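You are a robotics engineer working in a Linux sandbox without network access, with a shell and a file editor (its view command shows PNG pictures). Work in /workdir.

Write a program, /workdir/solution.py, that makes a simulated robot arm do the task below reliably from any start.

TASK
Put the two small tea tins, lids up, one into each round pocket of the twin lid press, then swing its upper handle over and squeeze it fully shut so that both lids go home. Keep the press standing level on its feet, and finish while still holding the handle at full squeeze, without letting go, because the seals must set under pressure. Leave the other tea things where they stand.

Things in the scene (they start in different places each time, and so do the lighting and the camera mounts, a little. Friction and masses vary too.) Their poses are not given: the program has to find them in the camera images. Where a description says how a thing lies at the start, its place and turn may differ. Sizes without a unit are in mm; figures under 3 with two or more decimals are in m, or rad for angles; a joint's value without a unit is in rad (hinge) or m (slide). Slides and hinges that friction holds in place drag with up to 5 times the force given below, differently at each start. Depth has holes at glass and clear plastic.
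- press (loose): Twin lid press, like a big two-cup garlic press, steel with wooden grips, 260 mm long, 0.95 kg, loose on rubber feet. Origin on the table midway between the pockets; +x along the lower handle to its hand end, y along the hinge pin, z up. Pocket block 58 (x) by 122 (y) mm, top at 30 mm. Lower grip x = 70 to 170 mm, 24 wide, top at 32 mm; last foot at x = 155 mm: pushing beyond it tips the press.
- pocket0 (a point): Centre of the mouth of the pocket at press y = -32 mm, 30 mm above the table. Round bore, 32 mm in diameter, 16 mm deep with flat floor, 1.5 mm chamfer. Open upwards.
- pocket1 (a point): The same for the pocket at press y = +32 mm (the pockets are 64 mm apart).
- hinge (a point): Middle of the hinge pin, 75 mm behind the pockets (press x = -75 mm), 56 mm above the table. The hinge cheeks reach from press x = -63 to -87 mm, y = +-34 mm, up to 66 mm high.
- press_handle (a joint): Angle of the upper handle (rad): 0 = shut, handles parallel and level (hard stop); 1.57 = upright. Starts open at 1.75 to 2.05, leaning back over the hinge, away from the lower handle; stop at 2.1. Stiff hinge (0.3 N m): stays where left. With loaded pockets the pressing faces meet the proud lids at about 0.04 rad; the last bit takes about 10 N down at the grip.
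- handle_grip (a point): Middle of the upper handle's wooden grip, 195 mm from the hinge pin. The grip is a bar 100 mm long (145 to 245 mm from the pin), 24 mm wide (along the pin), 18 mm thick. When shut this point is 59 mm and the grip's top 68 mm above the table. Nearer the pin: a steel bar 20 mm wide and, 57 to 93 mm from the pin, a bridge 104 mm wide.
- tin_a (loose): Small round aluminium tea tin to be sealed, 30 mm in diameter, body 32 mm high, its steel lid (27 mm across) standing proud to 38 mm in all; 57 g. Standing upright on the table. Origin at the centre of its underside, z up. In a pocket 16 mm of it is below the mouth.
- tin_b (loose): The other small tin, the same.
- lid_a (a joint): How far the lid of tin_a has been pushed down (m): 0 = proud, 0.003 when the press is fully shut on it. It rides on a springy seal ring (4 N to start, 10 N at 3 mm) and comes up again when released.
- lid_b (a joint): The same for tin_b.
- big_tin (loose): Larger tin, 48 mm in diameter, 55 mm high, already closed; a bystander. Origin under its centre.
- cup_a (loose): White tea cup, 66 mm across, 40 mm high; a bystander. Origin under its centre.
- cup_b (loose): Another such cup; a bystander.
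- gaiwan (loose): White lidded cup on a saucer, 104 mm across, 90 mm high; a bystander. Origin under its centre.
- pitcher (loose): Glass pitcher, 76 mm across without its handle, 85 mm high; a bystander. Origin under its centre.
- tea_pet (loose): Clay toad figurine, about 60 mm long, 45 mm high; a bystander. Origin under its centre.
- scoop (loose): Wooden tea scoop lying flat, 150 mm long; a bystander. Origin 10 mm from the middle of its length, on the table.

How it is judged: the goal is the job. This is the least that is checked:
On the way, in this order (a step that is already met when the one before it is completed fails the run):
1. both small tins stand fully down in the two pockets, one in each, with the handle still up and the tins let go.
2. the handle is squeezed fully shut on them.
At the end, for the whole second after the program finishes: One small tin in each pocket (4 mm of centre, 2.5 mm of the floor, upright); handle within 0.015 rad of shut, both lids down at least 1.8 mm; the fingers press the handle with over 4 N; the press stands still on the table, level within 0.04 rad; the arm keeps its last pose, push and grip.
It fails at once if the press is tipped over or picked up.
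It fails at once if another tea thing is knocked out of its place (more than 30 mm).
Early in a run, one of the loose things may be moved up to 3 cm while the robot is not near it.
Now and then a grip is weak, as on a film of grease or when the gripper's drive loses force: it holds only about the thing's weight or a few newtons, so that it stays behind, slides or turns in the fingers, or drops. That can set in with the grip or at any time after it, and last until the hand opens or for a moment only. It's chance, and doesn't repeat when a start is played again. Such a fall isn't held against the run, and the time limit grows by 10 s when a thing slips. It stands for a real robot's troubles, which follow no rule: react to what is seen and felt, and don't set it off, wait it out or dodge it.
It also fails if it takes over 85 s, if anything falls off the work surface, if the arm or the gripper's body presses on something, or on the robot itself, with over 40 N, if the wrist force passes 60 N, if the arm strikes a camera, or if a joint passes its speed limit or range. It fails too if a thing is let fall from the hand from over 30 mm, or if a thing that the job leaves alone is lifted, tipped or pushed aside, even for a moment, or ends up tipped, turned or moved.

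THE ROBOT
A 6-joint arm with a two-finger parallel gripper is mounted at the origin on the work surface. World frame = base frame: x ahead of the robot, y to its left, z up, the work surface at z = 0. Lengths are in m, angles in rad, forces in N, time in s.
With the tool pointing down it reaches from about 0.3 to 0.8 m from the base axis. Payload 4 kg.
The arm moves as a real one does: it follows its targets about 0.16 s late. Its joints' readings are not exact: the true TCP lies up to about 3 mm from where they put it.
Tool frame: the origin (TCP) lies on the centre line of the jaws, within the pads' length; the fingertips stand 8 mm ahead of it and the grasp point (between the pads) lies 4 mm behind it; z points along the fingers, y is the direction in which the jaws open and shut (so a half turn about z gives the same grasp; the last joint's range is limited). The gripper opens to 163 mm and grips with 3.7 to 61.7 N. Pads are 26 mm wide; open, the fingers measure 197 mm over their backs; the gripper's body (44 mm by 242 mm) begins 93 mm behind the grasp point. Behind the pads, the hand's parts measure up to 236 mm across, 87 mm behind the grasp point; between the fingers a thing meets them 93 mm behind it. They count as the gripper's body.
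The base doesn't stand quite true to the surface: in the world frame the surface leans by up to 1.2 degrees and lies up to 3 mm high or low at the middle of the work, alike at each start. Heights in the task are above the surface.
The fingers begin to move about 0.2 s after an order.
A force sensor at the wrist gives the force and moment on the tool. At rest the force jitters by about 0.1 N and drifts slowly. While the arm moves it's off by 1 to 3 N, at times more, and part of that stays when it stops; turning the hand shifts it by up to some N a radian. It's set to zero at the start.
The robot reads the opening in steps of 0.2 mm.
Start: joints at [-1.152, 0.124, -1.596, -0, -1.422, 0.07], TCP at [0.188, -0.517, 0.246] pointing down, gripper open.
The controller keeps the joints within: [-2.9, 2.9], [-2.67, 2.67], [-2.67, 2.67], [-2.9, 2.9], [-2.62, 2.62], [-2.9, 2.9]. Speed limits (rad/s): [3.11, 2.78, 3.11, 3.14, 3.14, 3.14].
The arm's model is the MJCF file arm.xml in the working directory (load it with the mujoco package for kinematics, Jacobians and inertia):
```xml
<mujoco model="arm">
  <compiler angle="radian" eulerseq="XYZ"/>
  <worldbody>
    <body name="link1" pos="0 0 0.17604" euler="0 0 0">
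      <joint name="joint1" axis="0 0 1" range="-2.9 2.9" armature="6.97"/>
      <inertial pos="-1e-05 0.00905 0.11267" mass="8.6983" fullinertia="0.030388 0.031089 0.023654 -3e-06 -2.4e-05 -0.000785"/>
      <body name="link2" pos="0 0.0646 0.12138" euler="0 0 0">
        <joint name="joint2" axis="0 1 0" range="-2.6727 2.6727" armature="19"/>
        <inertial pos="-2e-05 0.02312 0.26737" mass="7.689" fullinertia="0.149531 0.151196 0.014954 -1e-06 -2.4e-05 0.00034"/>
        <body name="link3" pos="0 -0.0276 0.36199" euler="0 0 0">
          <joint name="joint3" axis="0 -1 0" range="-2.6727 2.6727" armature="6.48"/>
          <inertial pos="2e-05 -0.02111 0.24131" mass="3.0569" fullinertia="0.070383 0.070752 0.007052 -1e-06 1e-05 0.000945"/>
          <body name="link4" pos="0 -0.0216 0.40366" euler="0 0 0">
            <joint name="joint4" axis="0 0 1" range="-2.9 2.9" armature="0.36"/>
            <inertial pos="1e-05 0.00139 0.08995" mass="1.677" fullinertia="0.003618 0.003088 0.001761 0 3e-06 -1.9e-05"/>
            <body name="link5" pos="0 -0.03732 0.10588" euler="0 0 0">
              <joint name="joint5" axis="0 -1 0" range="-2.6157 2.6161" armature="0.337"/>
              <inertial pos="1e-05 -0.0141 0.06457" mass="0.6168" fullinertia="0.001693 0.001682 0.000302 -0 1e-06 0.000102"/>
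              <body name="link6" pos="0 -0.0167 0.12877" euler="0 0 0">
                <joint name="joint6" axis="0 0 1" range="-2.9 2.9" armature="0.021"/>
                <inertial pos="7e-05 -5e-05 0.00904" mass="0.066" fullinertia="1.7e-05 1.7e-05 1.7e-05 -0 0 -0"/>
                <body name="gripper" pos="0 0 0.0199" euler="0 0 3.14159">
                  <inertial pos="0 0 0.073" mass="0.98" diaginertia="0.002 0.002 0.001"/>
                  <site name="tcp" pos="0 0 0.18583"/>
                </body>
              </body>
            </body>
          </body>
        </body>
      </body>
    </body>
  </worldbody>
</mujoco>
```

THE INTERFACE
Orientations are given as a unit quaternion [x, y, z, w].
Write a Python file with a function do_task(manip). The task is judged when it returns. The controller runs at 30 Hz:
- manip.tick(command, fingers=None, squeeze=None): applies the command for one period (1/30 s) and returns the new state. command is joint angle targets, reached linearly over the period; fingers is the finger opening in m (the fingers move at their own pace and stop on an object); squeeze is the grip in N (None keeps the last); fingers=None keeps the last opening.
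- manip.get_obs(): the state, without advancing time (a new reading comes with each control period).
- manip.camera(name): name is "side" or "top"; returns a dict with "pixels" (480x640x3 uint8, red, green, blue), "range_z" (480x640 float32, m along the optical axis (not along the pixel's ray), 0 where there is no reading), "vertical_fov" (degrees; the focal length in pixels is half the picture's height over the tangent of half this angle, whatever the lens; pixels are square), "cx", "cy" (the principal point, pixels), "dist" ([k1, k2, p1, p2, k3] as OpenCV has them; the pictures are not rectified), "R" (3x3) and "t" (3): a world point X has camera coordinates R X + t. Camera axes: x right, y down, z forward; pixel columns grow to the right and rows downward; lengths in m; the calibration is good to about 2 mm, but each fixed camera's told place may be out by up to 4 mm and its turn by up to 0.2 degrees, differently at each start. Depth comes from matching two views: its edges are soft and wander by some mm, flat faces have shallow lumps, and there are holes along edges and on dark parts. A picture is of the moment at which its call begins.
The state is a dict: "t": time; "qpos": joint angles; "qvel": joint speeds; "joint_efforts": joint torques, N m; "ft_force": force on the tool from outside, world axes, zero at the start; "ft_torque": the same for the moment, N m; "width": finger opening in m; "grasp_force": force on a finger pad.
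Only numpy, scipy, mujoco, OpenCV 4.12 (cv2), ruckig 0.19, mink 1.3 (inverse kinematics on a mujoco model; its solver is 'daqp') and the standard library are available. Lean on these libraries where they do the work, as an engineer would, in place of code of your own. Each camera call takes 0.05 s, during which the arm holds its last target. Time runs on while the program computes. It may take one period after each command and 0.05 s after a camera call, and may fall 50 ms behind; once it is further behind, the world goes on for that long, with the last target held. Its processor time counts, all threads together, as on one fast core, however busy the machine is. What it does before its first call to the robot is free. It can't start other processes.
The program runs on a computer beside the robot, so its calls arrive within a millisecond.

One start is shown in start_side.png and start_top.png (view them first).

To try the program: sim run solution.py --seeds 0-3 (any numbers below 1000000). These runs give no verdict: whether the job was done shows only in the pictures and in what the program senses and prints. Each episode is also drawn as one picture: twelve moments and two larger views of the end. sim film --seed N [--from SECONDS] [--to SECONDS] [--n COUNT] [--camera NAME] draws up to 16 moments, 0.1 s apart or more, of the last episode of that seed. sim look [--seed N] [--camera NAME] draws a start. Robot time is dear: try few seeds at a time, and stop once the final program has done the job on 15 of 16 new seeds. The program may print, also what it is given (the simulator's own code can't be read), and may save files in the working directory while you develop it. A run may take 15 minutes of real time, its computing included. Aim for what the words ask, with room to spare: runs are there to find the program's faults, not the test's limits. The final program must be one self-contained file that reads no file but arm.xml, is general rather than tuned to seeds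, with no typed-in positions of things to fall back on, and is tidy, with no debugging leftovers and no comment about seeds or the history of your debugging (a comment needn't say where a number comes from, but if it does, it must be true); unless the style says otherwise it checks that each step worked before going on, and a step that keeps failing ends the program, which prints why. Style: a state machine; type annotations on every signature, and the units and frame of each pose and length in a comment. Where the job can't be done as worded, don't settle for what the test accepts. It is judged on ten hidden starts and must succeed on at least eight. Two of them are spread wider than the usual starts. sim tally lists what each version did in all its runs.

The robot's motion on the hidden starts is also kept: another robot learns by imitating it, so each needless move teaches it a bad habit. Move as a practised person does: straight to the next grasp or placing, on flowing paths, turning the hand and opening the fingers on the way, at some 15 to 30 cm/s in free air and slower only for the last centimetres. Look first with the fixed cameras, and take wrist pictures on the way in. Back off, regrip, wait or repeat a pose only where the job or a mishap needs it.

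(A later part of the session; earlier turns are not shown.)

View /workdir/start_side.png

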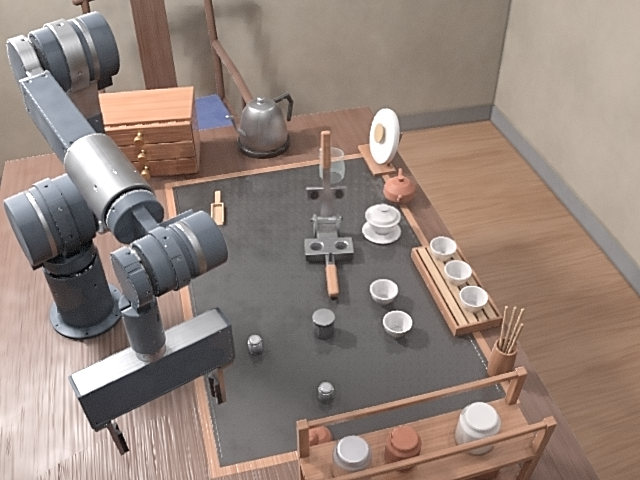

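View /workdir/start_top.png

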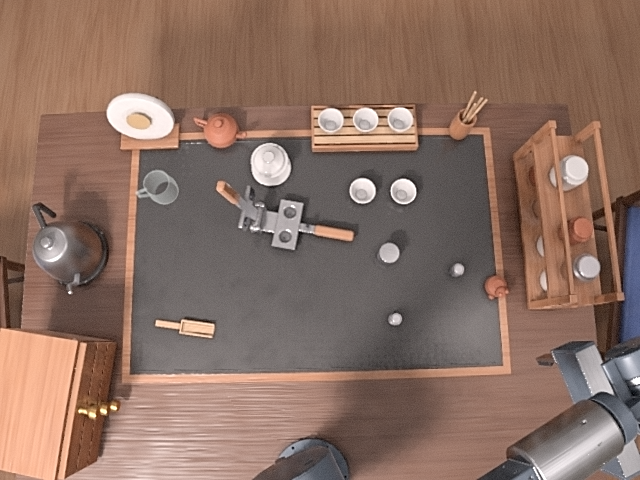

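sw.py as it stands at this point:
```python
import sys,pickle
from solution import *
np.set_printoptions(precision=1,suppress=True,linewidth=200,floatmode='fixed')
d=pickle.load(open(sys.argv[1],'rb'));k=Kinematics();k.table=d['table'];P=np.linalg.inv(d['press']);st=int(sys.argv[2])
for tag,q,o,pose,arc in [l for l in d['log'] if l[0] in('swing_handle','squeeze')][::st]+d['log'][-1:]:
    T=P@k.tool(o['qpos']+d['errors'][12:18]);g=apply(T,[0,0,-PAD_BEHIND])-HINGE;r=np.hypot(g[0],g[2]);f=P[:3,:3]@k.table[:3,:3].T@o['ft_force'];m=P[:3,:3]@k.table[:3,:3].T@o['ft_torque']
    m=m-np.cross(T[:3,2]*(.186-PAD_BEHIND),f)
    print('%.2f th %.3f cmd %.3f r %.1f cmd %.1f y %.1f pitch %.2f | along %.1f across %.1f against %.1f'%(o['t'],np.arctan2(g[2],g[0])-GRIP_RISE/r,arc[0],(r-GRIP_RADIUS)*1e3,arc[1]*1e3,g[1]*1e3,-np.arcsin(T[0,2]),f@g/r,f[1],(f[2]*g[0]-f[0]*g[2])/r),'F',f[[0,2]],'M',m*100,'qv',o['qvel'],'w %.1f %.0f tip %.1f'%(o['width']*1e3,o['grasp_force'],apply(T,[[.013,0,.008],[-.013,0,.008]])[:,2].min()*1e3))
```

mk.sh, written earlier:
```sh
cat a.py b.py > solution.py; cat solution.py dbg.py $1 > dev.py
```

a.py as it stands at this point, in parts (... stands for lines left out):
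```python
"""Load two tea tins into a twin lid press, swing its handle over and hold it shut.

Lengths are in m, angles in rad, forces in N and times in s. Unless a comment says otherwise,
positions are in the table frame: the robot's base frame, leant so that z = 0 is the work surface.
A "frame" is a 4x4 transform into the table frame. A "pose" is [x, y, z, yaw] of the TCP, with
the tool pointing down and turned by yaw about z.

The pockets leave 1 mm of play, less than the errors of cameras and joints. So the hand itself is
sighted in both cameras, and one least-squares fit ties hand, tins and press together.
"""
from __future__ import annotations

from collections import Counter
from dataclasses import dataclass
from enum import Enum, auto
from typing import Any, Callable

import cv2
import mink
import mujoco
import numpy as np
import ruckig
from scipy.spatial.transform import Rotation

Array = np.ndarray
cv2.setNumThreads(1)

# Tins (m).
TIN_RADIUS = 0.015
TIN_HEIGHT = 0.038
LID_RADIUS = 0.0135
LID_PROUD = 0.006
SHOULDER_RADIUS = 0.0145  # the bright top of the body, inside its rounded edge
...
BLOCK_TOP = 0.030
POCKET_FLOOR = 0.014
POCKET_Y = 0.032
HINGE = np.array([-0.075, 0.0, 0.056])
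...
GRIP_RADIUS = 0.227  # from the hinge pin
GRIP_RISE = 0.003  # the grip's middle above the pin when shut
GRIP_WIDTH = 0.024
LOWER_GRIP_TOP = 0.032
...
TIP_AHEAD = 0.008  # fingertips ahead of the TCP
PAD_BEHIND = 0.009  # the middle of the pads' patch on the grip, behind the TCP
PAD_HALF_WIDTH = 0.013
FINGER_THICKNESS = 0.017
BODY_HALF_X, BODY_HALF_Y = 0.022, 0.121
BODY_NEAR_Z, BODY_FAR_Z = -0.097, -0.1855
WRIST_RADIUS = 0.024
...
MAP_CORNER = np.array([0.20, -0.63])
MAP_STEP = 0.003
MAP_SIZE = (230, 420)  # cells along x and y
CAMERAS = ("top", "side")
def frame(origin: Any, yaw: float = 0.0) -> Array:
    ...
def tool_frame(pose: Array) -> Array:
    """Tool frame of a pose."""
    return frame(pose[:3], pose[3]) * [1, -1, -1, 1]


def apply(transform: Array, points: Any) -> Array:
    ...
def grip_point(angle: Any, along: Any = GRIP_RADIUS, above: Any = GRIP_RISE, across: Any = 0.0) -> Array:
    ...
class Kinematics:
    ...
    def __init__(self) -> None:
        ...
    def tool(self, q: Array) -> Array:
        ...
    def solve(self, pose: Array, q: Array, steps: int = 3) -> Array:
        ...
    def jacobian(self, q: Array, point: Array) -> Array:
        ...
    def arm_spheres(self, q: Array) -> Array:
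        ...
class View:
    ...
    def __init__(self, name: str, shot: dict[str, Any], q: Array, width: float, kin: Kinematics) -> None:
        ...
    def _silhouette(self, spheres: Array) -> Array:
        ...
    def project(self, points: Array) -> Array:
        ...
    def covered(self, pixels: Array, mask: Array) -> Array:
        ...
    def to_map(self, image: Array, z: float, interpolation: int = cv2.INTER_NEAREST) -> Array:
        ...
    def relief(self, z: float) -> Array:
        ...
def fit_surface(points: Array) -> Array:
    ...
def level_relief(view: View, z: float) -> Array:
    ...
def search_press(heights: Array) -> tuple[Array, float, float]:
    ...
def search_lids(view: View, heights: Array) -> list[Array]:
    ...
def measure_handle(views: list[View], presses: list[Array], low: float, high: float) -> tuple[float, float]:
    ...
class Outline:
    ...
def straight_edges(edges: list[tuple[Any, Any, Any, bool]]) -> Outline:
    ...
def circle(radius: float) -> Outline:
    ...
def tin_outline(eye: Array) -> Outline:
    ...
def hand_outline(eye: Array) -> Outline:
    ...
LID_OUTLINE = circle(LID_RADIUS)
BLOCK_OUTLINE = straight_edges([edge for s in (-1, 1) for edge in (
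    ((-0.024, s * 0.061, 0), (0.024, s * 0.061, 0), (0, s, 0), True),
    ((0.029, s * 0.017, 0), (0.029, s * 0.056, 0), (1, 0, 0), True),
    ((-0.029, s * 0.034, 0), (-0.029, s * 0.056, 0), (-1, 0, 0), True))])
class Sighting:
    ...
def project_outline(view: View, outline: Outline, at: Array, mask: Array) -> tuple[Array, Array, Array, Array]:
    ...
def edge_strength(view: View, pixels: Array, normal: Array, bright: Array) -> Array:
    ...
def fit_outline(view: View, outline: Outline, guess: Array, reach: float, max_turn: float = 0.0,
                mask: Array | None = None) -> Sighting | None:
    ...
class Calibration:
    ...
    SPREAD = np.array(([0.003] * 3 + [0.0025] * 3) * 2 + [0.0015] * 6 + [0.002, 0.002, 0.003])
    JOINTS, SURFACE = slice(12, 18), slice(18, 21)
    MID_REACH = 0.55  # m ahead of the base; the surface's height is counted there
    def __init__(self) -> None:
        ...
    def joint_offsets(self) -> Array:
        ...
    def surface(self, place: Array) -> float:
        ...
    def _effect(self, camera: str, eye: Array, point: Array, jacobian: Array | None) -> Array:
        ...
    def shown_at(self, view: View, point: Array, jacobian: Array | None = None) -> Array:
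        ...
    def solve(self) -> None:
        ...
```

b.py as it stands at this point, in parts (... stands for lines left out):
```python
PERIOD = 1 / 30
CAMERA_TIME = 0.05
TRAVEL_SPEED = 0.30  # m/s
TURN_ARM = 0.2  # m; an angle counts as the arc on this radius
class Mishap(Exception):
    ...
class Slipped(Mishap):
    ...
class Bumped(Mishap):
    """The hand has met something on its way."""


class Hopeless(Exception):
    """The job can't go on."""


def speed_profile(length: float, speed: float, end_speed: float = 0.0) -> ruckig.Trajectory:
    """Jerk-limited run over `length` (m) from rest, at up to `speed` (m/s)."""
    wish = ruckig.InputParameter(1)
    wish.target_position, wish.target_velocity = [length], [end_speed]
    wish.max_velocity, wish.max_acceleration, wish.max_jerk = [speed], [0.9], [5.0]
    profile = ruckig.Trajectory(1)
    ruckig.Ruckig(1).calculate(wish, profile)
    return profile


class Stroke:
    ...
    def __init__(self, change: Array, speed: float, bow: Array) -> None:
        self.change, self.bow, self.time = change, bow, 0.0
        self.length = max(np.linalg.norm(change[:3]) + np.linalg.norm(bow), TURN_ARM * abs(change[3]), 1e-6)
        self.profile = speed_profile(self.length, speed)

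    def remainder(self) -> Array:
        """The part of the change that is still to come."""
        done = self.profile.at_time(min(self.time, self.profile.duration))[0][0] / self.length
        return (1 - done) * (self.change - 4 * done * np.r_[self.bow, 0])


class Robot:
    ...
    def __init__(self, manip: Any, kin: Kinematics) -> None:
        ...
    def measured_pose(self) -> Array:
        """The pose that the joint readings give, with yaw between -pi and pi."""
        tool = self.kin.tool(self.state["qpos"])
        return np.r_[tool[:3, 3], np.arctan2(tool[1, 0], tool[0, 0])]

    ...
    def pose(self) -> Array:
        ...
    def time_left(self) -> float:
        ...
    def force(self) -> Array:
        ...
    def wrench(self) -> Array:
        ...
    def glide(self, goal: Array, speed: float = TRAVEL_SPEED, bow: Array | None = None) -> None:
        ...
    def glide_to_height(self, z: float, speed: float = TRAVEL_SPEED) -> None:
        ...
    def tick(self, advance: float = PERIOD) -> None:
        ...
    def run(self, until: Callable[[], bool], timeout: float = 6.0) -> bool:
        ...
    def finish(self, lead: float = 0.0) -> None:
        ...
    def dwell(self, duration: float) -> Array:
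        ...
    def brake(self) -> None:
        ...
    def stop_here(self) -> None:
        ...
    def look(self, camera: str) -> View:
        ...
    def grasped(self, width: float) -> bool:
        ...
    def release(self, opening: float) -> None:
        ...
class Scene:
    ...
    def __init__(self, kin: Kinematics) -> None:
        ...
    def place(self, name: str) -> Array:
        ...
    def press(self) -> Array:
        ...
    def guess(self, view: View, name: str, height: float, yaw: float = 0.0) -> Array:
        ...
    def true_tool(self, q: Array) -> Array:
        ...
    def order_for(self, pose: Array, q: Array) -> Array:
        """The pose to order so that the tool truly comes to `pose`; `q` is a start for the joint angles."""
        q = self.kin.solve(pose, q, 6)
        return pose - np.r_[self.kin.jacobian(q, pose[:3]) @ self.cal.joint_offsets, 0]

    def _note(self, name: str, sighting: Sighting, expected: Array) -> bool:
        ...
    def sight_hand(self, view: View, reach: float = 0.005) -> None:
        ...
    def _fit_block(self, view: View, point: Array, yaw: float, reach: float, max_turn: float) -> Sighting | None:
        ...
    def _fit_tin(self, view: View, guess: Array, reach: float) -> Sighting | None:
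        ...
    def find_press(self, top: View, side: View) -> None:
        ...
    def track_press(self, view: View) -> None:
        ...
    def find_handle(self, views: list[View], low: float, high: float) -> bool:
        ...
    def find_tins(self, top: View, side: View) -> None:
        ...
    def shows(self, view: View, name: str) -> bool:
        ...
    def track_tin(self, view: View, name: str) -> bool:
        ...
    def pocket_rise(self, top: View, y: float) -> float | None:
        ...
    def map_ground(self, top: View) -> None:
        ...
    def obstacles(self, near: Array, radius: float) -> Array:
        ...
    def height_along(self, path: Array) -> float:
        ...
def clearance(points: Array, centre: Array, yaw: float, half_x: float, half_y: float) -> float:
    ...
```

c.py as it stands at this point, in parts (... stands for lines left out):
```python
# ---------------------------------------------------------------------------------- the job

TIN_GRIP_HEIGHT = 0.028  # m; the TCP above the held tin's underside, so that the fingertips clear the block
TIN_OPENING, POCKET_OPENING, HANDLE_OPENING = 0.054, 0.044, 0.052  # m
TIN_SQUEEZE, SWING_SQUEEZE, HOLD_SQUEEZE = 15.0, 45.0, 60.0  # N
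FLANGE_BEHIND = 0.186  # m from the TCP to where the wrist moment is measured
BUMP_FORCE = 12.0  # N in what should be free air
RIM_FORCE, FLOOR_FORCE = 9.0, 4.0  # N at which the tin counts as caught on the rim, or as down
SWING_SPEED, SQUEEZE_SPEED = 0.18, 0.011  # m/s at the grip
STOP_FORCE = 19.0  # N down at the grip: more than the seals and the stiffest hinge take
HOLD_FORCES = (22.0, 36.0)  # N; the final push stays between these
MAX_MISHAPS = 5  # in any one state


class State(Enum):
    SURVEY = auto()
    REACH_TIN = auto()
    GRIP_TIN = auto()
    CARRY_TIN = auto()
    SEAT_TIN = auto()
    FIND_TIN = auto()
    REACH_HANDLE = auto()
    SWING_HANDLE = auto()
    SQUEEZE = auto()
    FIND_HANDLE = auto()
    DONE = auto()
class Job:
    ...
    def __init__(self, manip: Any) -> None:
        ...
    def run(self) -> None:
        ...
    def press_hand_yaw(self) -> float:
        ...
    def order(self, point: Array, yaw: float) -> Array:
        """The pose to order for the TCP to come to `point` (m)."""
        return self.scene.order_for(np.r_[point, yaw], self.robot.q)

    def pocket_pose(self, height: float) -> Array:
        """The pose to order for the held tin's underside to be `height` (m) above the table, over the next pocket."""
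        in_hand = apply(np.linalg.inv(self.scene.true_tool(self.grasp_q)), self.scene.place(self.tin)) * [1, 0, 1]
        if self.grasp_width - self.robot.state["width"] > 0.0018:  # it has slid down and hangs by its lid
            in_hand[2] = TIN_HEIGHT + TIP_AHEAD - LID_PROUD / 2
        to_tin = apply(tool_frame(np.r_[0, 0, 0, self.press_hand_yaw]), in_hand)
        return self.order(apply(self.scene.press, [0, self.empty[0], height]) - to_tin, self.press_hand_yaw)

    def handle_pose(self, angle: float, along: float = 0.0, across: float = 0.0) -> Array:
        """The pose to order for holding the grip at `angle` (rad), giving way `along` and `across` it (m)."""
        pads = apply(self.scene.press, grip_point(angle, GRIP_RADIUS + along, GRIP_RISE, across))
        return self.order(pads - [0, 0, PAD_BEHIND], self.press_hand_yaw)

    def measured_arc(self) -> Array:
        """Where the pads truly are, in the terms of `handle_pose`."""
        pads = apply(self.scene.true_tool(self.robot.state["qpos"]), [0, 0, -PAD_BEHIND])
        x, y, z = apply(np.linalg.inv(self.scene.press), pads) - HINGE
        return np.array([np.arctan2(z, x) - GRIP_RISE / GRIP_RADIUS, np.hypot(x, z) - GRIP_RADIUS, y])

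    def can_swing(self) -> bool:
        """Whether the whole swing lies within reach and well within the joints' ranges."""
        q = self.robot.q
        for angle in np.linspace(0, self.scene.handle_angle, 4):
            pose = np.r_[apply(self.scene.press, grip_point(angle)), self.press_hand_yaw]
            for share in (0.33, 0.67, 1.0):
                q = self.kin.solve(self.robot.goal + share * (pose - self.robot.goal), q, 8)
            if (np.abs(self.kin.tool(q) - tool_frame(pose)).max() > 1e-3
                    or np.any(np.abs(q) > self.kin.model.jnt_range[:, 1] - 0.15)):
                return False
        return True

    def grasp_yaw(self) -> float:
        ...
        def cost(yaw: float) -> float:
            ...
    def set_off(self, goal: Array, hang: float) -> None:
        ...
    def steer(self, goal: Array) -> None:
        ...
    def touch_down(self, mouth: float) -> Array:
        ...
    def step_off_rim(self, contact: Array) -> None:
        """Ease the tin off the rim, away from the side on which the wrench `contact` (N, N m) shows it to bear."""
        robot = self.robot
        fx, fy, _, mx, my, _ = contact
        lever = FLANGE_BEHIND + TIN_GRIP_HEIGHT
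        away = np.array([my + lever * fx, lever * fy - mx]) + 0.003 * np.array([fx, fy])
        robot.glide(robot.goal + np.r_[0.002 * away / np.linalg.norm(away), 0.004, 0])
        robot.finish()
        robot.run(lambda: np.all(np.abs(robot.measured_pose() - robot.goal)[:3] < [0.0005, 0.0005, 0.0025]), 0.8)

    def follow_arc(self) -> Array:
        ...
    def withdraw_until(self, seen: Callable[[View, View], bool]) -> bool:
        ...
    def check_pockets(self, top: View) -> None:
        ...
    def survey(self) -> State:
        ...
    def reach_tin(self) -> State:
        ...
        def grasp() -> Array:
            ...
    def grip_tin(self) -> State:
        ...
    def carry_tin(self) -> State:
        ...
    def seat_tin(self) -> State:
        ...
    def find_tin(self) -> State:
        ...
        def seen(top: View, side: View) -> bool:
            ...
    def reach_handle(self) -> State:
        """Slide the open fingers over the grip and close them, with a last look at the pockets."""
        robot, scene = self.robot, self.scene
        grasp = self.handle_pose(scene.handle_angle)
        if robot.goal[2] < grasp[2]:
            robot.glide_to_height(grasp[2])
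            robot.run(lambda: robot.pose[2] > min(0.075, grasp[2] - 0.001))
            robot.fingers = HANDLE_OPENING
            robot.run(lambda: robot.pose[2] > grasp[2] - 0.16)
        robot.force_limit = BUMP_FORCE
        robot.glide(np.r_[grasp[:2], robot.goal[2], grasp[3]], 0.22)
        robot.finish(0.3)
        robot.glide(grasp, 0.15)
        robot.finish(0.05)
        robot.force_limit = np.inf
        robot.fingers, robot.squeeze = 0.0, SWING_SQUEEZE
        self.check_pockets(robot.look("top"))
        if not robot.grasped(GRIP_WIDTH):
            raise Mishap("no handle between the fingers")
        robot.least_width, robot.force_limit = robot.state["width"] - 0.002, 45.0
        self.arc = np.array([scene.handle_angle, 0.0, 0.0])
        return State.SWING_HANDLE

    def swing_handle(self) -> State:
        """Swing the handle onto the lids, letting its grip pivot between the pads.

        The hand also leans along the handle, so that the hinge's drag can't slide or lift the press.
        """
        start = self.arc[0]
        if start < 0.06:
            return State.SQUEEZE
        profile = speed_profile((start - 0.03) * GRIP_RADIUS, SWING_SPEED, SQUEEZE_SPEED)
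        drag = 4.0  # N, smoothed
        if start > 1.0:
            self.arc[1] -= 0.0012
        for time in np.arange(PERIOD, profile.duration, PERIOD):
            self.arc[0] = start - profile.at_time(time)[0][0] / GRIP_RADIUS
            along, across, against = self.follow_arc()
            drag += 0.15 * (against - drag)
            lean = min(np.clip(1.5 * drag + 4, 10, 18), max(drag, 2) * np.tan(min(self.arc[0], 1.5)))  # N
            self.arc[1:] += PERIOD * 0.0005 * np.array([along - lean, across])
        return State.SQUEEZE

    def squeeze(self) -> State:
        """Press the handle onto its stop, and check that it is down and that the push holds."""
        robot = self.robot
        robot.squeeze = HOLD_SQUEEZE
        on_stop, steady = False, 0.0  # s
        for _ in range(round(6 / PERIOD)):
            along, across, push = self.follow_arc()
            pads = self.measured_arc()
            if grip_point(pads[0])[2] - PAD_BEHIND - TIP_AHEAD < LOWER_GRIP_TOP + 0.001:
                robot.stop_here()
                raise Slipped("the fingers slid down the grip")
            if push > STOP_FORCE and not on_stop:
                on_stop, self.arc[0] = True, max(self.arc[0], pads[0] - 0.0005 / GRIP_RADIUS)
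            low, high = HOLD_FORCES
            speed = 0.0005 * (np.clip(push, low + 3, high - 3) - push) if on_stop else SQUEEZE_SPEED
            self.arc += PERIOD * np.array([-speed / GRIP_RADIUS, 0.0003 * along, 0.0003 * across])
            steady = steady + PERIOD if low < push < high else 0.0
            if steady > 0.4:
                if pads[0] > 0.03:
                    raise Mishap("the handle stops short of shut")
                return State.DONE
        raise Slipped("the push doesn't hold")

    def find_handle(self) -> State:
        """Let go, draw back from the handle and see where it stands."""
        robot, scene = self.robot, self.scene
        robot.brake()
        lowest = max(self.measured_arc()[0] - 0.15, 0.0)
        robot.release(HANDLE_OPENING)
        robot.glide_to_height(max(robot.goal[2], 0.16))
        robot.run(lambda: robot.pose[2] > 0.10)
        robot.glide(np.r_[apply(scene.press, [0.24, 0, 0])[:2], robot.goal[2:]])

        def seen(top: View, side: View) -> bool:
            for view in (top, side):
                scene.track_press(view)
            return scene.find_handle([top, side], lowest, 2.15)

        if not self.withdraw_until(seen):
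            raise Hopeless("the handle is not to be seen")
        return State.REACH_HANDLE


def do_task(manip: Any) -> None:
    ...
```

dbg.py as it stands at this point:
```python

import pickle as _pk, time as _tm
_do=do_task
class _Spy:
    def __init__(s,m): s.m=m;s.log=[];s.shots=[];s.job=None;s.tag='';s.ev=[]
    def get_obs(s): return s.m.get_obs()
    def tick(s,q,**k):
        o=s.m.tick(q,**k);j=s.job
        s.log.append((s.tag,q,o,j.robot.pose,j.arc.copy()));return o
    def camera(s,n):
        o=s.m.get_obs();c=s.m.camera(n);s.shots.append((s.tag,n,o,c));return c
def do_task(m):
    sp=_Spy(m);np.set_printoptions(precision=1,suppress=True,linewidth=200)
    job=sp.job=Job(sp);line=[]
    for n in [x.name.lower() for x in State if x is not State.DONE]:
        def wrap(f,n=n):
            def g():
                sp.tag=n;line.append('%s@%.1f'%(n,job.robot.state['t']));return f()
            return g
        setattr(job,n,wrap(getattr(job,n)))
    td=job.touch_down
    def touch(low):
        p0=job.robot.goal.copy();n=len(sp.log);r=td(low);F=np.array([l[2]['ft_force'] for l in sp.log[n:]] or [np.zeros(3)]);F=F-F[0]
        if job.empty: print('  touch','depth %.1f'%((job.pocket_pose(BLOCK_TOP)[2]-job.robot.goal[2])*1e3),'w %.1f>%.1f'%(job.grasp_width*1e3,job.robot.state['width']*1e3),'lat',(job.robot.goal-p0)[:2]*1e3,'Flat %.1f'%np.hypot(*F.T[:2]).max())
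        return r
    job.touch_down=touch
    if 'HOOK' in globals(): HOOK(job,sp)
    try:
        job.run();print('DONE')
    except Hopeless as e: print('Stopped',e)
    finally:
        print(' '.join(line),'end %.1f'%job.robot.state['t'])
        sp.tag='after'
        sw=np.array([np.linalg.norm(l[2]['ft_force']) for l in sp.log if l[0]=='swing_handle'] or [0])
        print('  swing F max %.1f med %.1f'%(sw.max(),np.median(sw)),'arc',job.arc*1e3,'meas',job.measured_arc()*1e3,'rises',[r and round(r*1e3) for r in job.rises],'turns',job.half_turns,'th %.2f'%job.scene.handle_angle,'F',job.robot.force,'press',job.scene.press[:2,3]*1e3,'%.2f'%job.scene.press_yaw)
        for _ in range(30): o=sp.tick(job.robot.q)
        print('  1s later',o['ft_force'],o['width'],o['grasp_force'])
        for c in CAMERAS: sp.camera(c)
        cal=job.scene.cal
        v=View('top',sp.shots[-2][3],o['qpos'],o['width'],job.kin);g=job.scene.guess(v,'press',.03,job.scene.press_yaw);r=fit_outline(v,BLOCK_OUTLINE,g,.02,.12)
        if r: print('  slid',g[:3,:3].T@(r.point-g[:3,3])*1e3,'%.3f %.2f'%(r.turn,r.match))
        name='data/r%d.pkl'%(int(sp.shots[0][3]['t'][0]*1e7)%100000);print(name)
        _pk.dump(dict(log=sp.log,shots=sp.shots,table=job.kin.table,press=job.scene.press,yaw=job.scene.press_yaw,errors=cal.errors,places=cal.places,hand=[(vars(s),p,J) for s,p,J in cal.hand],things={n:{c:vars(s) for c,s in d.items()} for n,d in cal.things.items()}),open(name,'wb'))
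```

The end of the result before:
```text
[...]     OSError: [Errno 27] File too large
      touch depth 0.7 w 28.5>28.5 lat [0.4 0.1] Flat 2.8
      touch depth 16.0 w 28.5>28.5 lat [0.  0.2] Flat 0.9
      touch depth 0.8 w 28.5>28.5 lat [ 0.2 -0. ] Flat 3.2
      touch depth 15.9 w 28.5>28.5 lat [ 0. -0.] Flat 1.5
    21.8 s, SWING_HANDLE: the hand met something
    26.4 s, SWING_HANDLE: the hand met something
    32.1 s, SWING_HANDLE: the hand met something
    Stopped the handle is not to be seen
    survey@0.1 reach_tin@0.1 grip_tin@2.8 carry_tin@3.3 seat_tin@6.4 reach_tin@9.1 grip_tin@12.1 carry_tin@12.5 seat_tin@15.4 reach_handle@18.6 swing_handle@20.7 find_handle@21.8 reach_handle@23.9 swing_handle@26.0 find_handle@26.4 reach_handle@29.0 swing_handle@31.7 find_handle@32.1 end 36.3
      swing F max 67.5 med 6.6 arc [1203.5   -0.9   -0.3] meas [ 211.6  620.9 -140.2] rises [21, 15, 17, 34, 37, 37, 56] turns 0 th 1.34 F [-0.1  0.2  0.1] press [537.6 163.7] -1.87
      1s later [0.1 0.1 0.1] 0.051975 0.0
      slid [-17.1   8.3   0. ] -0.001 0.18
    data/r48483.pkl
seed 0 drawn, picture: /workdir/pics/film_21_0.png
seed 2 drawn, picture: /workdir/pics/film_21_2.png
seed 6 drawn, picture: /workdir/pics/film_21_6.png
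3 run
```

```bash
cd /workdir; python sw.py data/r91471.pkl 4; sim film --seed 6 --from 16.2 --to 17.3 --n 8
```

View /workdir/pics/film_21_6.png

```text
20.49 th 1.992 cmd 1.995 r 0.4 cmd -1.2 y 0.1 pitch -0.00 | along 0.5 across 1.8 against -1.3 F [1.0 1.0] M [-7.5 -1.4  1.3] qv [ 0.0  0.0  0.0 -0.0 -0.0 -0.0] w 23.8 45 tip 245.2
20.62 th 1.993 cmd 1.979 r 0.3 cmd -1.7 y 0.1 pitch -0.00 | along 4.3 across 1.7 against -1.3 F [-0.6  4.4] M [-8.6 -3.9  0.4] qv [-0.0 -0.0 -0.0  0.0  0.0  0.0] w 23.8 45 tip 245.1
20.76 th 1.988 cmd 1.907 r 0.3 cmd -2.1 y -0.1 pitch 0.00 | along 9.5 across 3.5 against 3.7 F [-7.3  7.1] M [ -4.5  27.3 -35.9] qv [-0.0 -0.1 -0.1  0.0  0.0 -0.1] w 23.8 45 tip 245.6
20.89 th 1.937 cmd 1.803 r 0.1 cmd -2.1 y 0.0 pitch 0.01 | along 8.1 across 2.3 against 5.8 F [-8.4  5.3] M [-47.2  80.9   7.5] qv [-0.1 -0.3 -0.2  0.0 -0.0 -0.1] w 23.8 45 tip 249.9
21.02 th 1.840 cmd 1.697 r -0.3 cmd -2.3 y -0.0 pitch 0.01 | along 5.1 across 1.5 against 5.0 F [-6.2  3.5] M [-22.9  81.9   9.2] qv [-0.2 -0.4 -0.3 -0.0 -0.0 -0.2] w 23.8 45 tip 256.7
21.16 th 1.735 cmd 1.591 r -0.5 cmd -2.7 y 0.1 pitch 0.01 | along 7.3 across 0.5 against 5.2 F [-6.4  6.3] M [-45.7  72.9   9.6] qv [-0.2 -0.3 -0.3  0.0 -0.0 -0.2] w 23.8 45 tip 261.8
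21.29 th 1.630 cmd 1.485 r -0.7 cmd -2.8 y 0.2 pitch 0.01 | along 10.8 across -2.0 against 5.5 F [-6.2 10.3] M [-36.7  66.3  10.2] qv [-0.2 -0.3 -0.3 -0.0 -0.0 -0.2] w 23.8 45 tip 264.6
21.43 th 1.525 cmd 1.380 r -0.8 cmd -2.8 y 0.0 pitch 0.01 | along 13.4 across -0.7 against 5.4 F [-4.9 13.6] M [-35.4  65.1  10.8] qv [-0.2 -0.3 -0.3 -0.0  0.0 -0.2] w 23.8 45 tip 265.0
21.56 th 1.418 cmd 1.274 r -0.8 cmd -2.6 y -0.2 pitch 0.01 | along 15.2 across 0.2 against 4.4 F [-2.3 15.7] M [-17.7  72.1  10.3] qv [-0.3 -0.3 -0.3  0.0  0.0 -0.3] w 23.8 45 tip 262.9
21.69 th 1.313 cmd 1.168 r -0.9 cmd -2.3 y -0.2 pitch 0.01 | along 18.1 across -0.4 against 4.4 F [ 0.1 18.6] M [-23.3  67.2   9.6] qv [-0.3 -0.3 -0.3 -0.0  0.1 -0.3] w 23.8 45 tip 258.3
21.82 th 1.206 cmd 1.063 r -0.9 cmd -1.8 y -0.1 pitch 0.00 | along 17.8 across 0.1 against 4.8 F [ 1.7 18.4] M [-50.2  47.3  10.3] qv [-0.3 -0.2 -0.3 -0.0  0.1 -0.3] w 23.8 45 tip 251.2
21.96 th 1.098 cmd 0.957 r -1.0 cmd -1.1 y -0.1 pitch 0.00 | along 16.8 across -1.1 against 4.9 F [ 3.0 17.2] M [-31.5  39.6  11.0] qv [-0.3 -0.2 -0.3 -0.0  0.1 -0.3] w 23.8 45 tip 241.5
22.09 th 0.991 cmd 0.851 r -1.1 cmd -0.5 y -0.2 pitch 0.00 | along 15.2 across -0.5 against 3.8 F [ 4.9 14.9] M [-41.4  58.5  12.0] qv [-0.3 -0.2 -0.3 -0.0  0.2 -0.3] w 23.8 45 tip 229.6
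22.23 th 0.883 cmd 0.745 r -1.1 cmd 0.1 y -0.3 pitch 0.00 | along 12.6 across -0.5 against 3.9 F [ 4.9 12.3] M [-38.2  52.4  11.8] qv [-0.3 -0.1 -0.3 -0.0  0.2 -0.3] w 23.8 45 tip 215.5
22.36 th 0.776 cmd 0.640 r -1.1 cmd 0.7 y -0.3 pitch 0.00 | along 9.9 across -1.5 against 3.8 F [4.3 9.7] M [-18.7  43.2  12.8] qv [-0.3 -0.1 -0.3 -0.0  0.2 -0.2] w 23.8 45 tip 199.4
22.49 th 0.669 cmd 0.534 r -1.0 cmd 1.1 y -0.4 pitch 0.00 | along 9.4 across -1.2 against 3.2 F [5.3 8.4] M [-22.1  60.2  14.9] qv [-0.2 -0.0 -0.3 -0.0  0.3 -0.2] w 23.8 45 tip 181.4
22.62 th 0.562 cmd 0.428 r -0.9 cmd 1.6 y -0.4 pitch 0.00 | along 6.7 across -1.3 against 2.7 F [4.1 5.9] M [-27.1  73.8  18.6] qv [-0.2  0.0 -0.3  0.0  0.3 -0.2] w 23.8 45 tip 162.0
22.76 th 0.460 cmd 0.322 r -0.6 cmd 1.8 y -0.4 pitch 0.00 | along 5.9 across -1.8 against 3.8 F [3.5 6.1] M [-31.9  55.8  21.4] qv [-0.2  0.1 -0.3 -0.0  0.3 -0.2] w 23.6 45 tip 142.2
22.89 th 0.354 cmd 0.217 r -0.5 cmd 2.1 y -0.4 pitch 0.00 | along 5.1 across -1.9 against 3.4 F [3.5 5.0] M [-31.5  27.9  23.5] qv [-0.1  0.1 -0.2 -0.0  0.4 -0.1] w 23.6 45 tip 120.2
23.02 th 0.245 cmd 0.114 r -0.4 cmd 2.4 y -0.4 pitch 0.00 | along 6.5 across -2.4 against 2.6 F [5.6 4.2] M [-14.4  52.6  23.7] qv [-0.1  0.2 -0.2 -0.0  0.4 -0.1] w 23.6 45 tip 96.9
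23.16 th 0.142 cmd 0.047 r -0.3 cmd 2.8 y -0.5 pitch 0.00 | along 4.4 across 0.1 against 2.6 F [4.0 3.3] M [-12.4  47.0  25.1] qv [-0.1  0.2 -0.2 -0.0  0.4 -0.1] w 23.6 45 tip 74.0
23.29 th 0.067 cmd 0.030 r 0.0 cmd 3.0 y -0.5 pitch 0.00 | along -2.1 across 2.3 against 2.5 F [-2.3  2.4] M [-21.4  57.0  25.7] qv [-0.0  0.1 -0.1  0.0  0.2 -0.0] w 23.6 45 tip 57.3
23.43 th 0.040 cmd 0.026 r 0.3 cmd 2.8 y -0.5 pitch 0.00 | along -6.4 across -0.7 against 3.8 F [-6.6  3.5] M [-29.1  89.2  37.9] qv [-0.0  0.0 -0.0 -0.0  0.0 -0.0] w 23.6 60 tip 51.0
23.56 th 0.033 cmd 0.019 r 0.4 cmd 2.6 y -0.4 pitch 0.00 | along -1.9 across -1.7 against 4.0 F [-2.1  3.9] M [-36.5  72.3  23.4] qv [-0.0  0.0 -0.0 -0.0  0.0  0.0] w 23.6 60 tip 49.5
23.69 th 0.026 cmd 0.013 r 0.5 cmd 2.5 y -0.4 pitch 0.00 | along -2.2 across -3.1 against 6.3 F [-2.4  6.2] M [-30.8  93.5  20.0] qv [-0.0  0.0 -0.0  0.0  0.0 -0.0] w 23.6 60 tip 47.9
23.82 th 0.020 cmd 0.006 r 0.5 cmd 2.4 y -0.4 pitch 0.00 | along -1.5 across -2.5 against 7.0 F [-1.7  7.0] M [-40.0  81.3  24.3] qv [-0.0  0.0 -0.0  0.0  0.0  0.0] w 23.6 60 tip 46.5
23.96 th 0.014 cmd -0.000 r 0.6 cmd 2.3 y -0.4 pitch 0.00 | along -1.3 across -2.5 against 7.2 F [-1.5  7.1] M [-40.8  78.4  18.2] qv [-0.0  0.0 -0.0 -0.0  0.0  0.0] w 23.6 60 tip 45.1
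24.09 th 0.007 cmd -0.007 r 0.7 cmd 2.3 y -0.4 pitch 0.00 | along 0.3 across -2.4 against 7.3 F [0.2 7.3] M [-30.4  76.7  32.8] qv [ 0.0  0.0 -0.0 -0.0  0.0 -0.0] w 23.6 60 tip 43.6
24.23 th 0.001 cmd -0.013 r 0.8 cmd 2.3 y -0.4 pitch 0.00 | along 0.0 across -2.2 against 8.4 F [-0.1  8.4] M [-38.1  77.3  32.9] qv [ 0.0  0.0 -0.0 -0.0  0.0  0.0] w 23.6 60 tip 42.2
24.36 th -0.005 cmd -0.020 r 0.8 cmd 2.3 y -0.4 pitch 0.00 | along 1.4 across -1.9 against 8.7 F [1.4 8.7] M [-31.4  76.2  17.8] qv [ 0.0  0.0 -0.0 -0.0  0.0  0.0] w 23.6 60 tip 40.8
24.49 th -0.011 cmd -0.026 r 0.9 cmd 2.4 y -0.4 pitch 0.00 | along 2.0 across -2.0 against 9.8 F [2.0 9.8] M [-33.7  80.3  17.9] qv [-0.0  0.0 -0.0  0.0  0.0 -0.0] w 23.6 60 tip 39.4
24.62 th -0.017 cmd -0.033 r 0.9 cmd 2.4 y -0.4 pitch 0.00 | along 1.8 across -2.2 against 11.1 F [ 1.8 11.1] M [-34.1  74.9  19.0] qv [ 0.0  0.0 -0.0  0.0  0.0  0.0] w 23.6 60 tip 38.0
24.76 th -0.019 cmd -0.021 r 1.0 cmd 2.5 y -0.3 pitch 0.00 | along 0.9 across -6.2 against 30.4 F [ 1.1 30.4] M [-41.3  76.7  16.9] qv [-0.0 -0.0 -0.0 -0.0 -0.0 -0.0] w 23.6 60 tip 37.7
24.89 th -0.018 cmd -0.021 r 1.0 cmd 2.5 y -0.3 pitch 0.00 | along 0.8 across -6.0 against 22.7 F [ 1.0 22.7] M [-44.8  74.6  17.2] qv [ 0.0 -0.0 -0.0 -0.0 -0.0 -0.0] w 23.6 60 tip 37.8
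25.02 th -0.018 cmd -0.022 r 1.0 cmd 2.5 y -0.3 pitch 0.00 | along 0.1 across -4.8 against 16.7 F [ 0.2 16.7] M [-45.2  76.5  17.5] qv [ 0.0  0.0 -0.0  0.0  0.0  0.0] w 23.6 60 tip 37.9
25.16 th -0.018 cmd -0.025 r 1.0 cmd 2.5 y -0.4 pitch 0.00 | along -1.1 across -2.8 against 18.1 F [-1.0 18.1] M [-40.8  81.0  17.9] qv [-0.0  0.0 -0.0  0.0  0.0  0.0] w 23.6 60 tip 37.9
25.29 th -0.018 cmd -0.027 r 1.0 cmd 2.4 y -0.4 pitch 0.00 | along -1.8 across -2.0 against 19.7 F [-1.7 19.7] M [-38.5  80.0  18.9] qv [-0.0  0.0 -0.0  0.0  0.0  0.0] w 23.6 60 tip 37.9
25.43 th -0.018 cmd -0.028 r 1.0 cmd 2.4 y -0.4 pitch 0.00 | along -1.3 across -2.8 against 22.3 F [-1.2 22.3] M [-39.6  80.1  20.7] qv [ 0.0  0.0 -0.0 -0.0  0.0  0.0] w 23.6 60 tip 37.8
25.56 th -0.018 cmd -0.028 r 1.0 cmd 2.3 y -0.4 pitch 0.00 | along -0.9 across -3.5 against 24.8 F [-0.8 24.8] M [-41.1  78.7  23.2] qv [ 0.0 -0.0 -0.0  0.0  0.0  0.0] w 23.6 60 tip 37.8
25.69 th -0.019 cmd -0.028 r 1.0 cmd 2.3 y -0.4 pitch 0.00 | along -0.7 across -3.7 against 26.8 F [-0.6 26.8] M [-42.5  79.8  24.2] qv [ 0.0  0.0  0.0 -0.0 -0.0  0.0] w 23.6 60 tip 37.7
25.82 th -0.019 cmd -0.028 r 1.0 cmd 2.2 y -0.4 pitch 0.00 | along -0.7 across -3.6 against 28.1 F [-0.6 28.1] M [-42.6  80.6  25.5] qv [-0.0  0.0 -0.0 -0.0 -0.0  0.0] w 23.6 60 tip 37.7
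26.82 th -0.019 cmd -0.028 r 1.0 cmd 2.2 y -0.4 pitch 0.00 | along -1.0 across -3.1 against 27.5 F [-0.9 27.5] M [-44.7  80.9  27.5] qv [-0.0  0.0  0.0 -0.0  0.0  0.0] w 23.6 60 tip 37.7
picture: /workdir/pics/part_0_6.png
```

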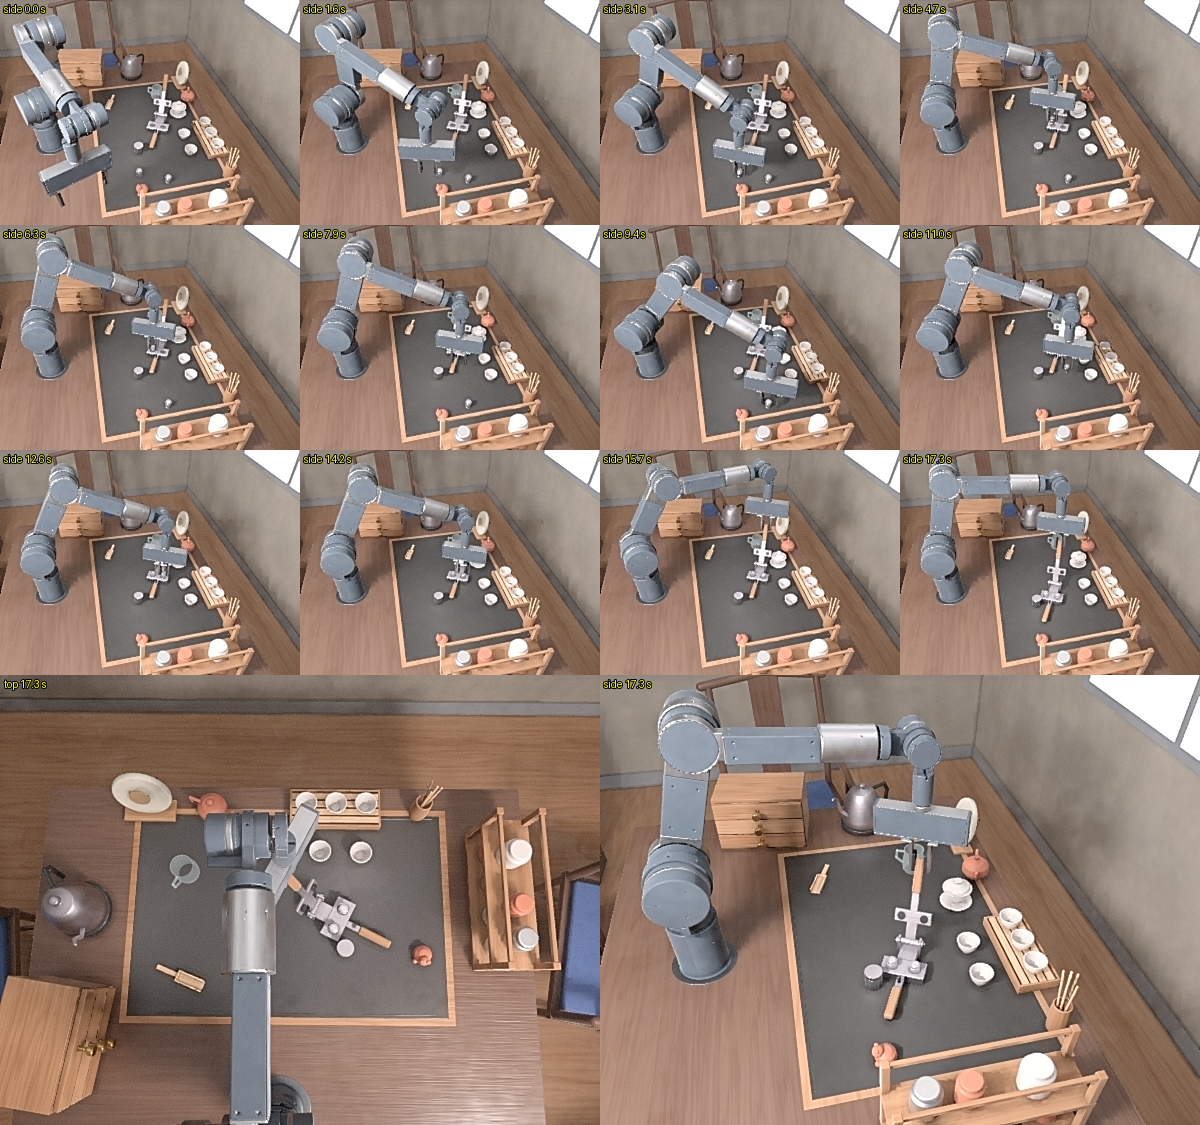

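```bash
cd /workdir; python - <<'E'
s=open('a.py').read()
s=s.replace('''A "pose" is [x, y, z, yaw] of the TCP, with
the tool pointing down and turned by yaw about z.''','''A "pose" is [x, y, z, yaw, pitch] of the TCP:
the tool points down, is turned by yaw about z and then tilted by pitch about the jaws' axis.''')
s=s.replace('''    return frame(pose[:3], pose[3]) * [1, -1, -1, 1]
''','''    tool = frame(pose[:3])
    tool[:3, :3] = Rotation.from_euler("ZY", pose[3:]).as_matrix() * [1, -1, -1]
    return tool
''')
open('a.py','w').write(s)
s=open('b.py').read()
s=s.replace('''        return np.r_[tool[:3, 3], np.arctan2(tool[1, 0], tool[0, 0])]''','''        yaw, pitch, _ = Rotation.from_matrix(tool[:3, :3] * [1, -1, -1]).as_euler("ZYX")
        return np.r_[tool[:3, 3], yaw, pitch]''')
s=s.replace('''max(np.linalg.norm(change[:3]) + np.linalg.norm(bow), TURN_ARM * abs(change[3]), 1e-6)''','''max(np.linalg.norm(change[:3]) + np.linalg.norm(bow),
                          TURN_ARM * np.linalg.norm(change[3:] * [1, 2]), 1e-6)''')
s=s.replace("np.r_[self.bow, 0]","np.r_[self.bow, 0, 0]")
s=s.replace("@ self.cal.joint_offsets, 0]","@ self.cal.joint_offsets, 0, 0]")
s=s.replace('''def speed_profile(length: float, speed: float, end_speed: float = 0.0) -> ruckig.Trajectory:
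    """Jerk-limited run over `length` (m) from rest, at up to `speed` (m/s)."""
    wish = ruckig.InputParameter(1)
    wish.target_position, wish.target_velocity = [length], [end_speed]
''','''def speed_profile(length: float, speed: float, first: float = 0.0, last: float = 0.0) -> ruckig.Trajectory:
    """Jerk-limited run over `length` (m) at up to `speed`, starting at `first` and ending at `last` (m/s)."""
    wish = ruckig.InputParameter(1)
    wish.current_velocity, wish.target_position, wish.target_velocity = [first], [length], [last]
''')
open('b.py','w').write(s)
s=open('c.py').read()
s=s.replace("np.r_[point, yaw], self.robot.q)","np.r_[point, yaw, 0], self.robot.q)").replace("np.r_[0, 0, 0, self.press_hand_yaw]","np.r_[0, 0, 0, self.press_hand_yaw, 0]")
s=s.replace("goal[3]]","goal[3:]]").replace("grasp[3]]","grasp[3:]]").replace("0.004, 0])","0.004, 0, 0])")
s=s.replace("np.r_[apply(scene.press, [0.24, 0, 0])[:2], robot.goal[2:]]","np.r_[apply(scene.press, [0.24, 0, 0])[:2], robot.goal[2:4], 0]")
a=s.index('    def handle_pose');b=s.index('    def measured_arc')
s=s[:a]+'''    def handle_pose(self, angle: float, along: float = 0.0, across: float = 0.0) -> Array:
        """The pose to order for holding the grip at `angle` (rad), giving way `along` and `across` it (m).

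        While the handle leans back, a push alone would make the press skid. So the hand starts upright and turns
        with the handle, which lets the pads carry the hinge's drag as a moment. Later it comes upright again.
        """
        start, pitch = self.scene.handle_angle, 0.0
        if start > TURN_WITH_UNTIL:
            turned = 1.05 * (start - TURN_WITH_UNTIL)
            pitch = CubicHermiteSpline((0.1, TURN_WITH_UNTIL - 0.3, TURN_WITH_UNTIL, start),
                                       (0.0, turned + 0.13, turned, 0.0), (0.0, 0.0, -1.05, -1.05))(max(angle, 0.1))
        pose = np.r_[0, 0, 0, self.press_hand_yaw, pitch * (-1) ** self.half_turns]
        pads = apply(self.scene.press, grip_point(angle, GRIP_RADIUS + along, GRIP_RISE, across))
        pose[:3] = pads + PAD_BEHIND * tool_frame(pose)[:3, 2]
        return self.scene.order_for(pose, self.robot.q)

'''+s[b:]
s=s.replace('''        for angle in np.linspace(0, self.scene.handle_angle, 4):
            pose = np.r_[apply(self.scene.press, grip_point(angle)), self.press_hand_yaw]
            for share in (0.33, 0.67, 1.0):
                q = self.kin.solve(self.robot.goal + share * (pose - self.robot.goal), q, 8)
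''','''        first = self.handle_pose(0.0)
        for share in (0.25, 0.5, 0.75):
            q = self.kin.solve(self.robot.goal + share * (first - self.robot.goal), q, 6)
        for angle in np.linspace(0, self.scene.handle_angle, 7):
            pose = self.handle_pose(angle)
            q = self.kin.solve(pose, q, 10)
''')
a=s.index('    def swing_handle');b=s.index('    def squeeze')
s=s[:a]+'''    def swing_handle(self) -> State:
        """Swing the handle onto the lids: slowly while the hand turns with it, then pivoting between the pads.

        The hand also leans along the handle, which presses the feet down against the hinge's drag.
        """
        start = self.arc[0]
        legs = [(0.03, SWING_SPEED, 0.0, SQUEEZE_SPEED)] if start > 0.06 else []  # rad, then m/s as for speed_profile
        if start > TURN_WITH_UNTIL:
            legs = [(TURN_WITH_UNTIL - 0.1, TURN_SPEED, 0.0, TURN_SPEED), (0.03, SWING_SPEED, TURN_SPEED, SQUEEZE_SPEED)]
        if start > 1.0:
            self.arc[1] -= 0.0012
        drag = 6.0  # N, smoothed
        for end, *speeds in legs:
            start = self.arc[0]
            profile = speed_profile((start - end) * GRIP_RADIUS, *speeds)
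            for time in np.arange(PERIOD, profile.duration, PERIOD):
                angle = self.arc[0] = start - profile.at_time(time)[0][0] / GRIP_RADIUS
                along, across, against = self.follow_arc()
                if angle < TURN_WITH_UNTIL - 0.2:
                    drag += 0.15 * (against - drag)
                    self.robot.squeeze = SWING_SQUEEZE
                lean = min(np.interp(angle, (1.8, 2.05), (np.clip(2 * drag + 4, 10, 22), 8)),
                           max(drag, 2) * np.tan(min(angle, 1.5)))  # N
                self.arc[1:] += PERIOD * 0.0004 * np.array([along - lean, across])
                if abs(self.measured_arc()[1]) > 0.008:
                    raise Mishap("the press or the grip has slid")
        return State.SQUEEZE

'''+s[b:]
s=s.replace("0.0, SWING_SQUEEZE\n        self.check","0.0, HOLD_SQUEEZE\n        self.check").replace("15.0, 45.0, 60.0","15.0, 48.0, 61.0")
s=s.replace("SWING_SPEED, SQUEEZE_SPEED = 0.18, 0.011  # m/s at the grip","TURN_SPEED, SWING_SPEED, SQUEEZE_SPEED = 0.11, 0.18, 0.011  # m/s at the grip\nTURN_WITH_UNTIL = 1.62  # rad; the handle angle down to which the hand turns with it")
s=s.replace("- 0.002, 45.0","- 0.002, 36.0").replace("        robot.squeeze = HOLD_SQUEEZE\n","        robot.squeeze, robot.force_limit = HOLD_SQUEEZE, 48.0\n").replace("pads[0] - 0.0005 / GRIP","pads[0] - 0.0015 / GRIP")
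open('c.py','w').write(s)
s=open('a.py').read()
s=s.replace("from scipy.spatial","from scipy.interpolate import CubicHermiteSpline\nfrom scipy.spatial")
open('a.py','w').write(s)
s=open('dbg.py').read()
a=s.index("        for _ in range(30)");b=s.index("        name=")
body=s[a:b].replace("        cal=job.scene.cal\n","")
s=s[:a]+"        cal=job.scene.cal\n        try:\n"+''.join('    '+l+'\n' for l in body.splitlines())+"        except BaseException as e: print('  over')\n        sp.shots=sp.shots[:18]+sp.shots[18:][-14:]\n"+s[b:]
open('dbg.py','w').write(s)
E
sh mk.sh; sim run dev.py --seeds 6,2
```

```text
seed 6: ran (24.49 s, 0.26 s of it while the program computed)
  peaks (forces smoothed over 0.04 s; joint_speed as a share of its limit): {'wrist_N': 29.33, 'joint_speed': 0.41}
  printed:
      touch depth 15.6 w 28.5>28.5 lat [0.  0.2] Flat 3.7
      touch depth 15.3 w 28.5>28.5 lat [-0.   0.3] Flat 2.1
    DONE
    survey@0.1 reach_tin@0.1 grip_tin@2.5 carry_tin@2.9 seat_tin@5.4 reach_tin@7.0 grip_tin@9.2 carry_tin@9.7 seat_tin@12.1 reach_handle@13.7 swing_handle@15.7 squeeze@19.1 end 22.0
      swing F max 19.9 med 13.4 arc [-43.8   2.2  -4.1] meas [-27.8  -2.   -1.4] rises [21, 20, 19] turns 0 th 2.07 F [-2.9  1.5 27.5] press [610.8 -21. ] -2.03
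      1s later [-2.6  1.6 28.9] 0.02343 60.94609365798725
      slid [ 0.2 -0.3  0. ] -0.007 0.95
    data/r77305.pkl
seed 2: stopped at 29.43 s: the force at the wrist passed 60 N (29.43 s, 0.2 s of it while the program computed)
  peaks (forces smoothed over 0.04 s; joint_speed as a share of its limit): {'wrist_N': 63.08, 'joint_speed': 0.36}
  printed:
      touch depth 16.2 w 28.5>28.5 lat [0.1 0.1] Flat 2.7
      touch depth 15.9 w 28.5>28.5 lat [0.1 0. ] Flat 1.7
    22.7 s, SQUEEZE: the fingers slid down the grip
    29.4 s, SWING_HANDLE: the hand met something
    survey@0.1 reach_tin@0.1 grip_tin@2.7 carry_tin@3.1 seat_tin@6.3 reach_tin@7.9 grip_tin@10.8 carry_tin@11.2 seat_tin@14.1 reach_handle@15.7 swing_handle@17.7 squeeze@20.8 find_handle@22.7 reach_handle@25.6 swing_handle@29.1 find_handle@29.4 end 29.4
      swing F max 54.2 med 15.1 arc [37.   0.4 -0.4] meas [81.3 -0.2  0.3] rises [20, 17, 25, None, None] turns 0 th 0.09 F [-17.   -7.5  72.5] press [537.2 165.2] -1.87
      over
    data/r48483.pkl
seed 2 drawn, picture: /workdir/pics/film_23_2.png
seed 6 drawn, picture: /workdir/pics/film_23_6.png
2 run
```

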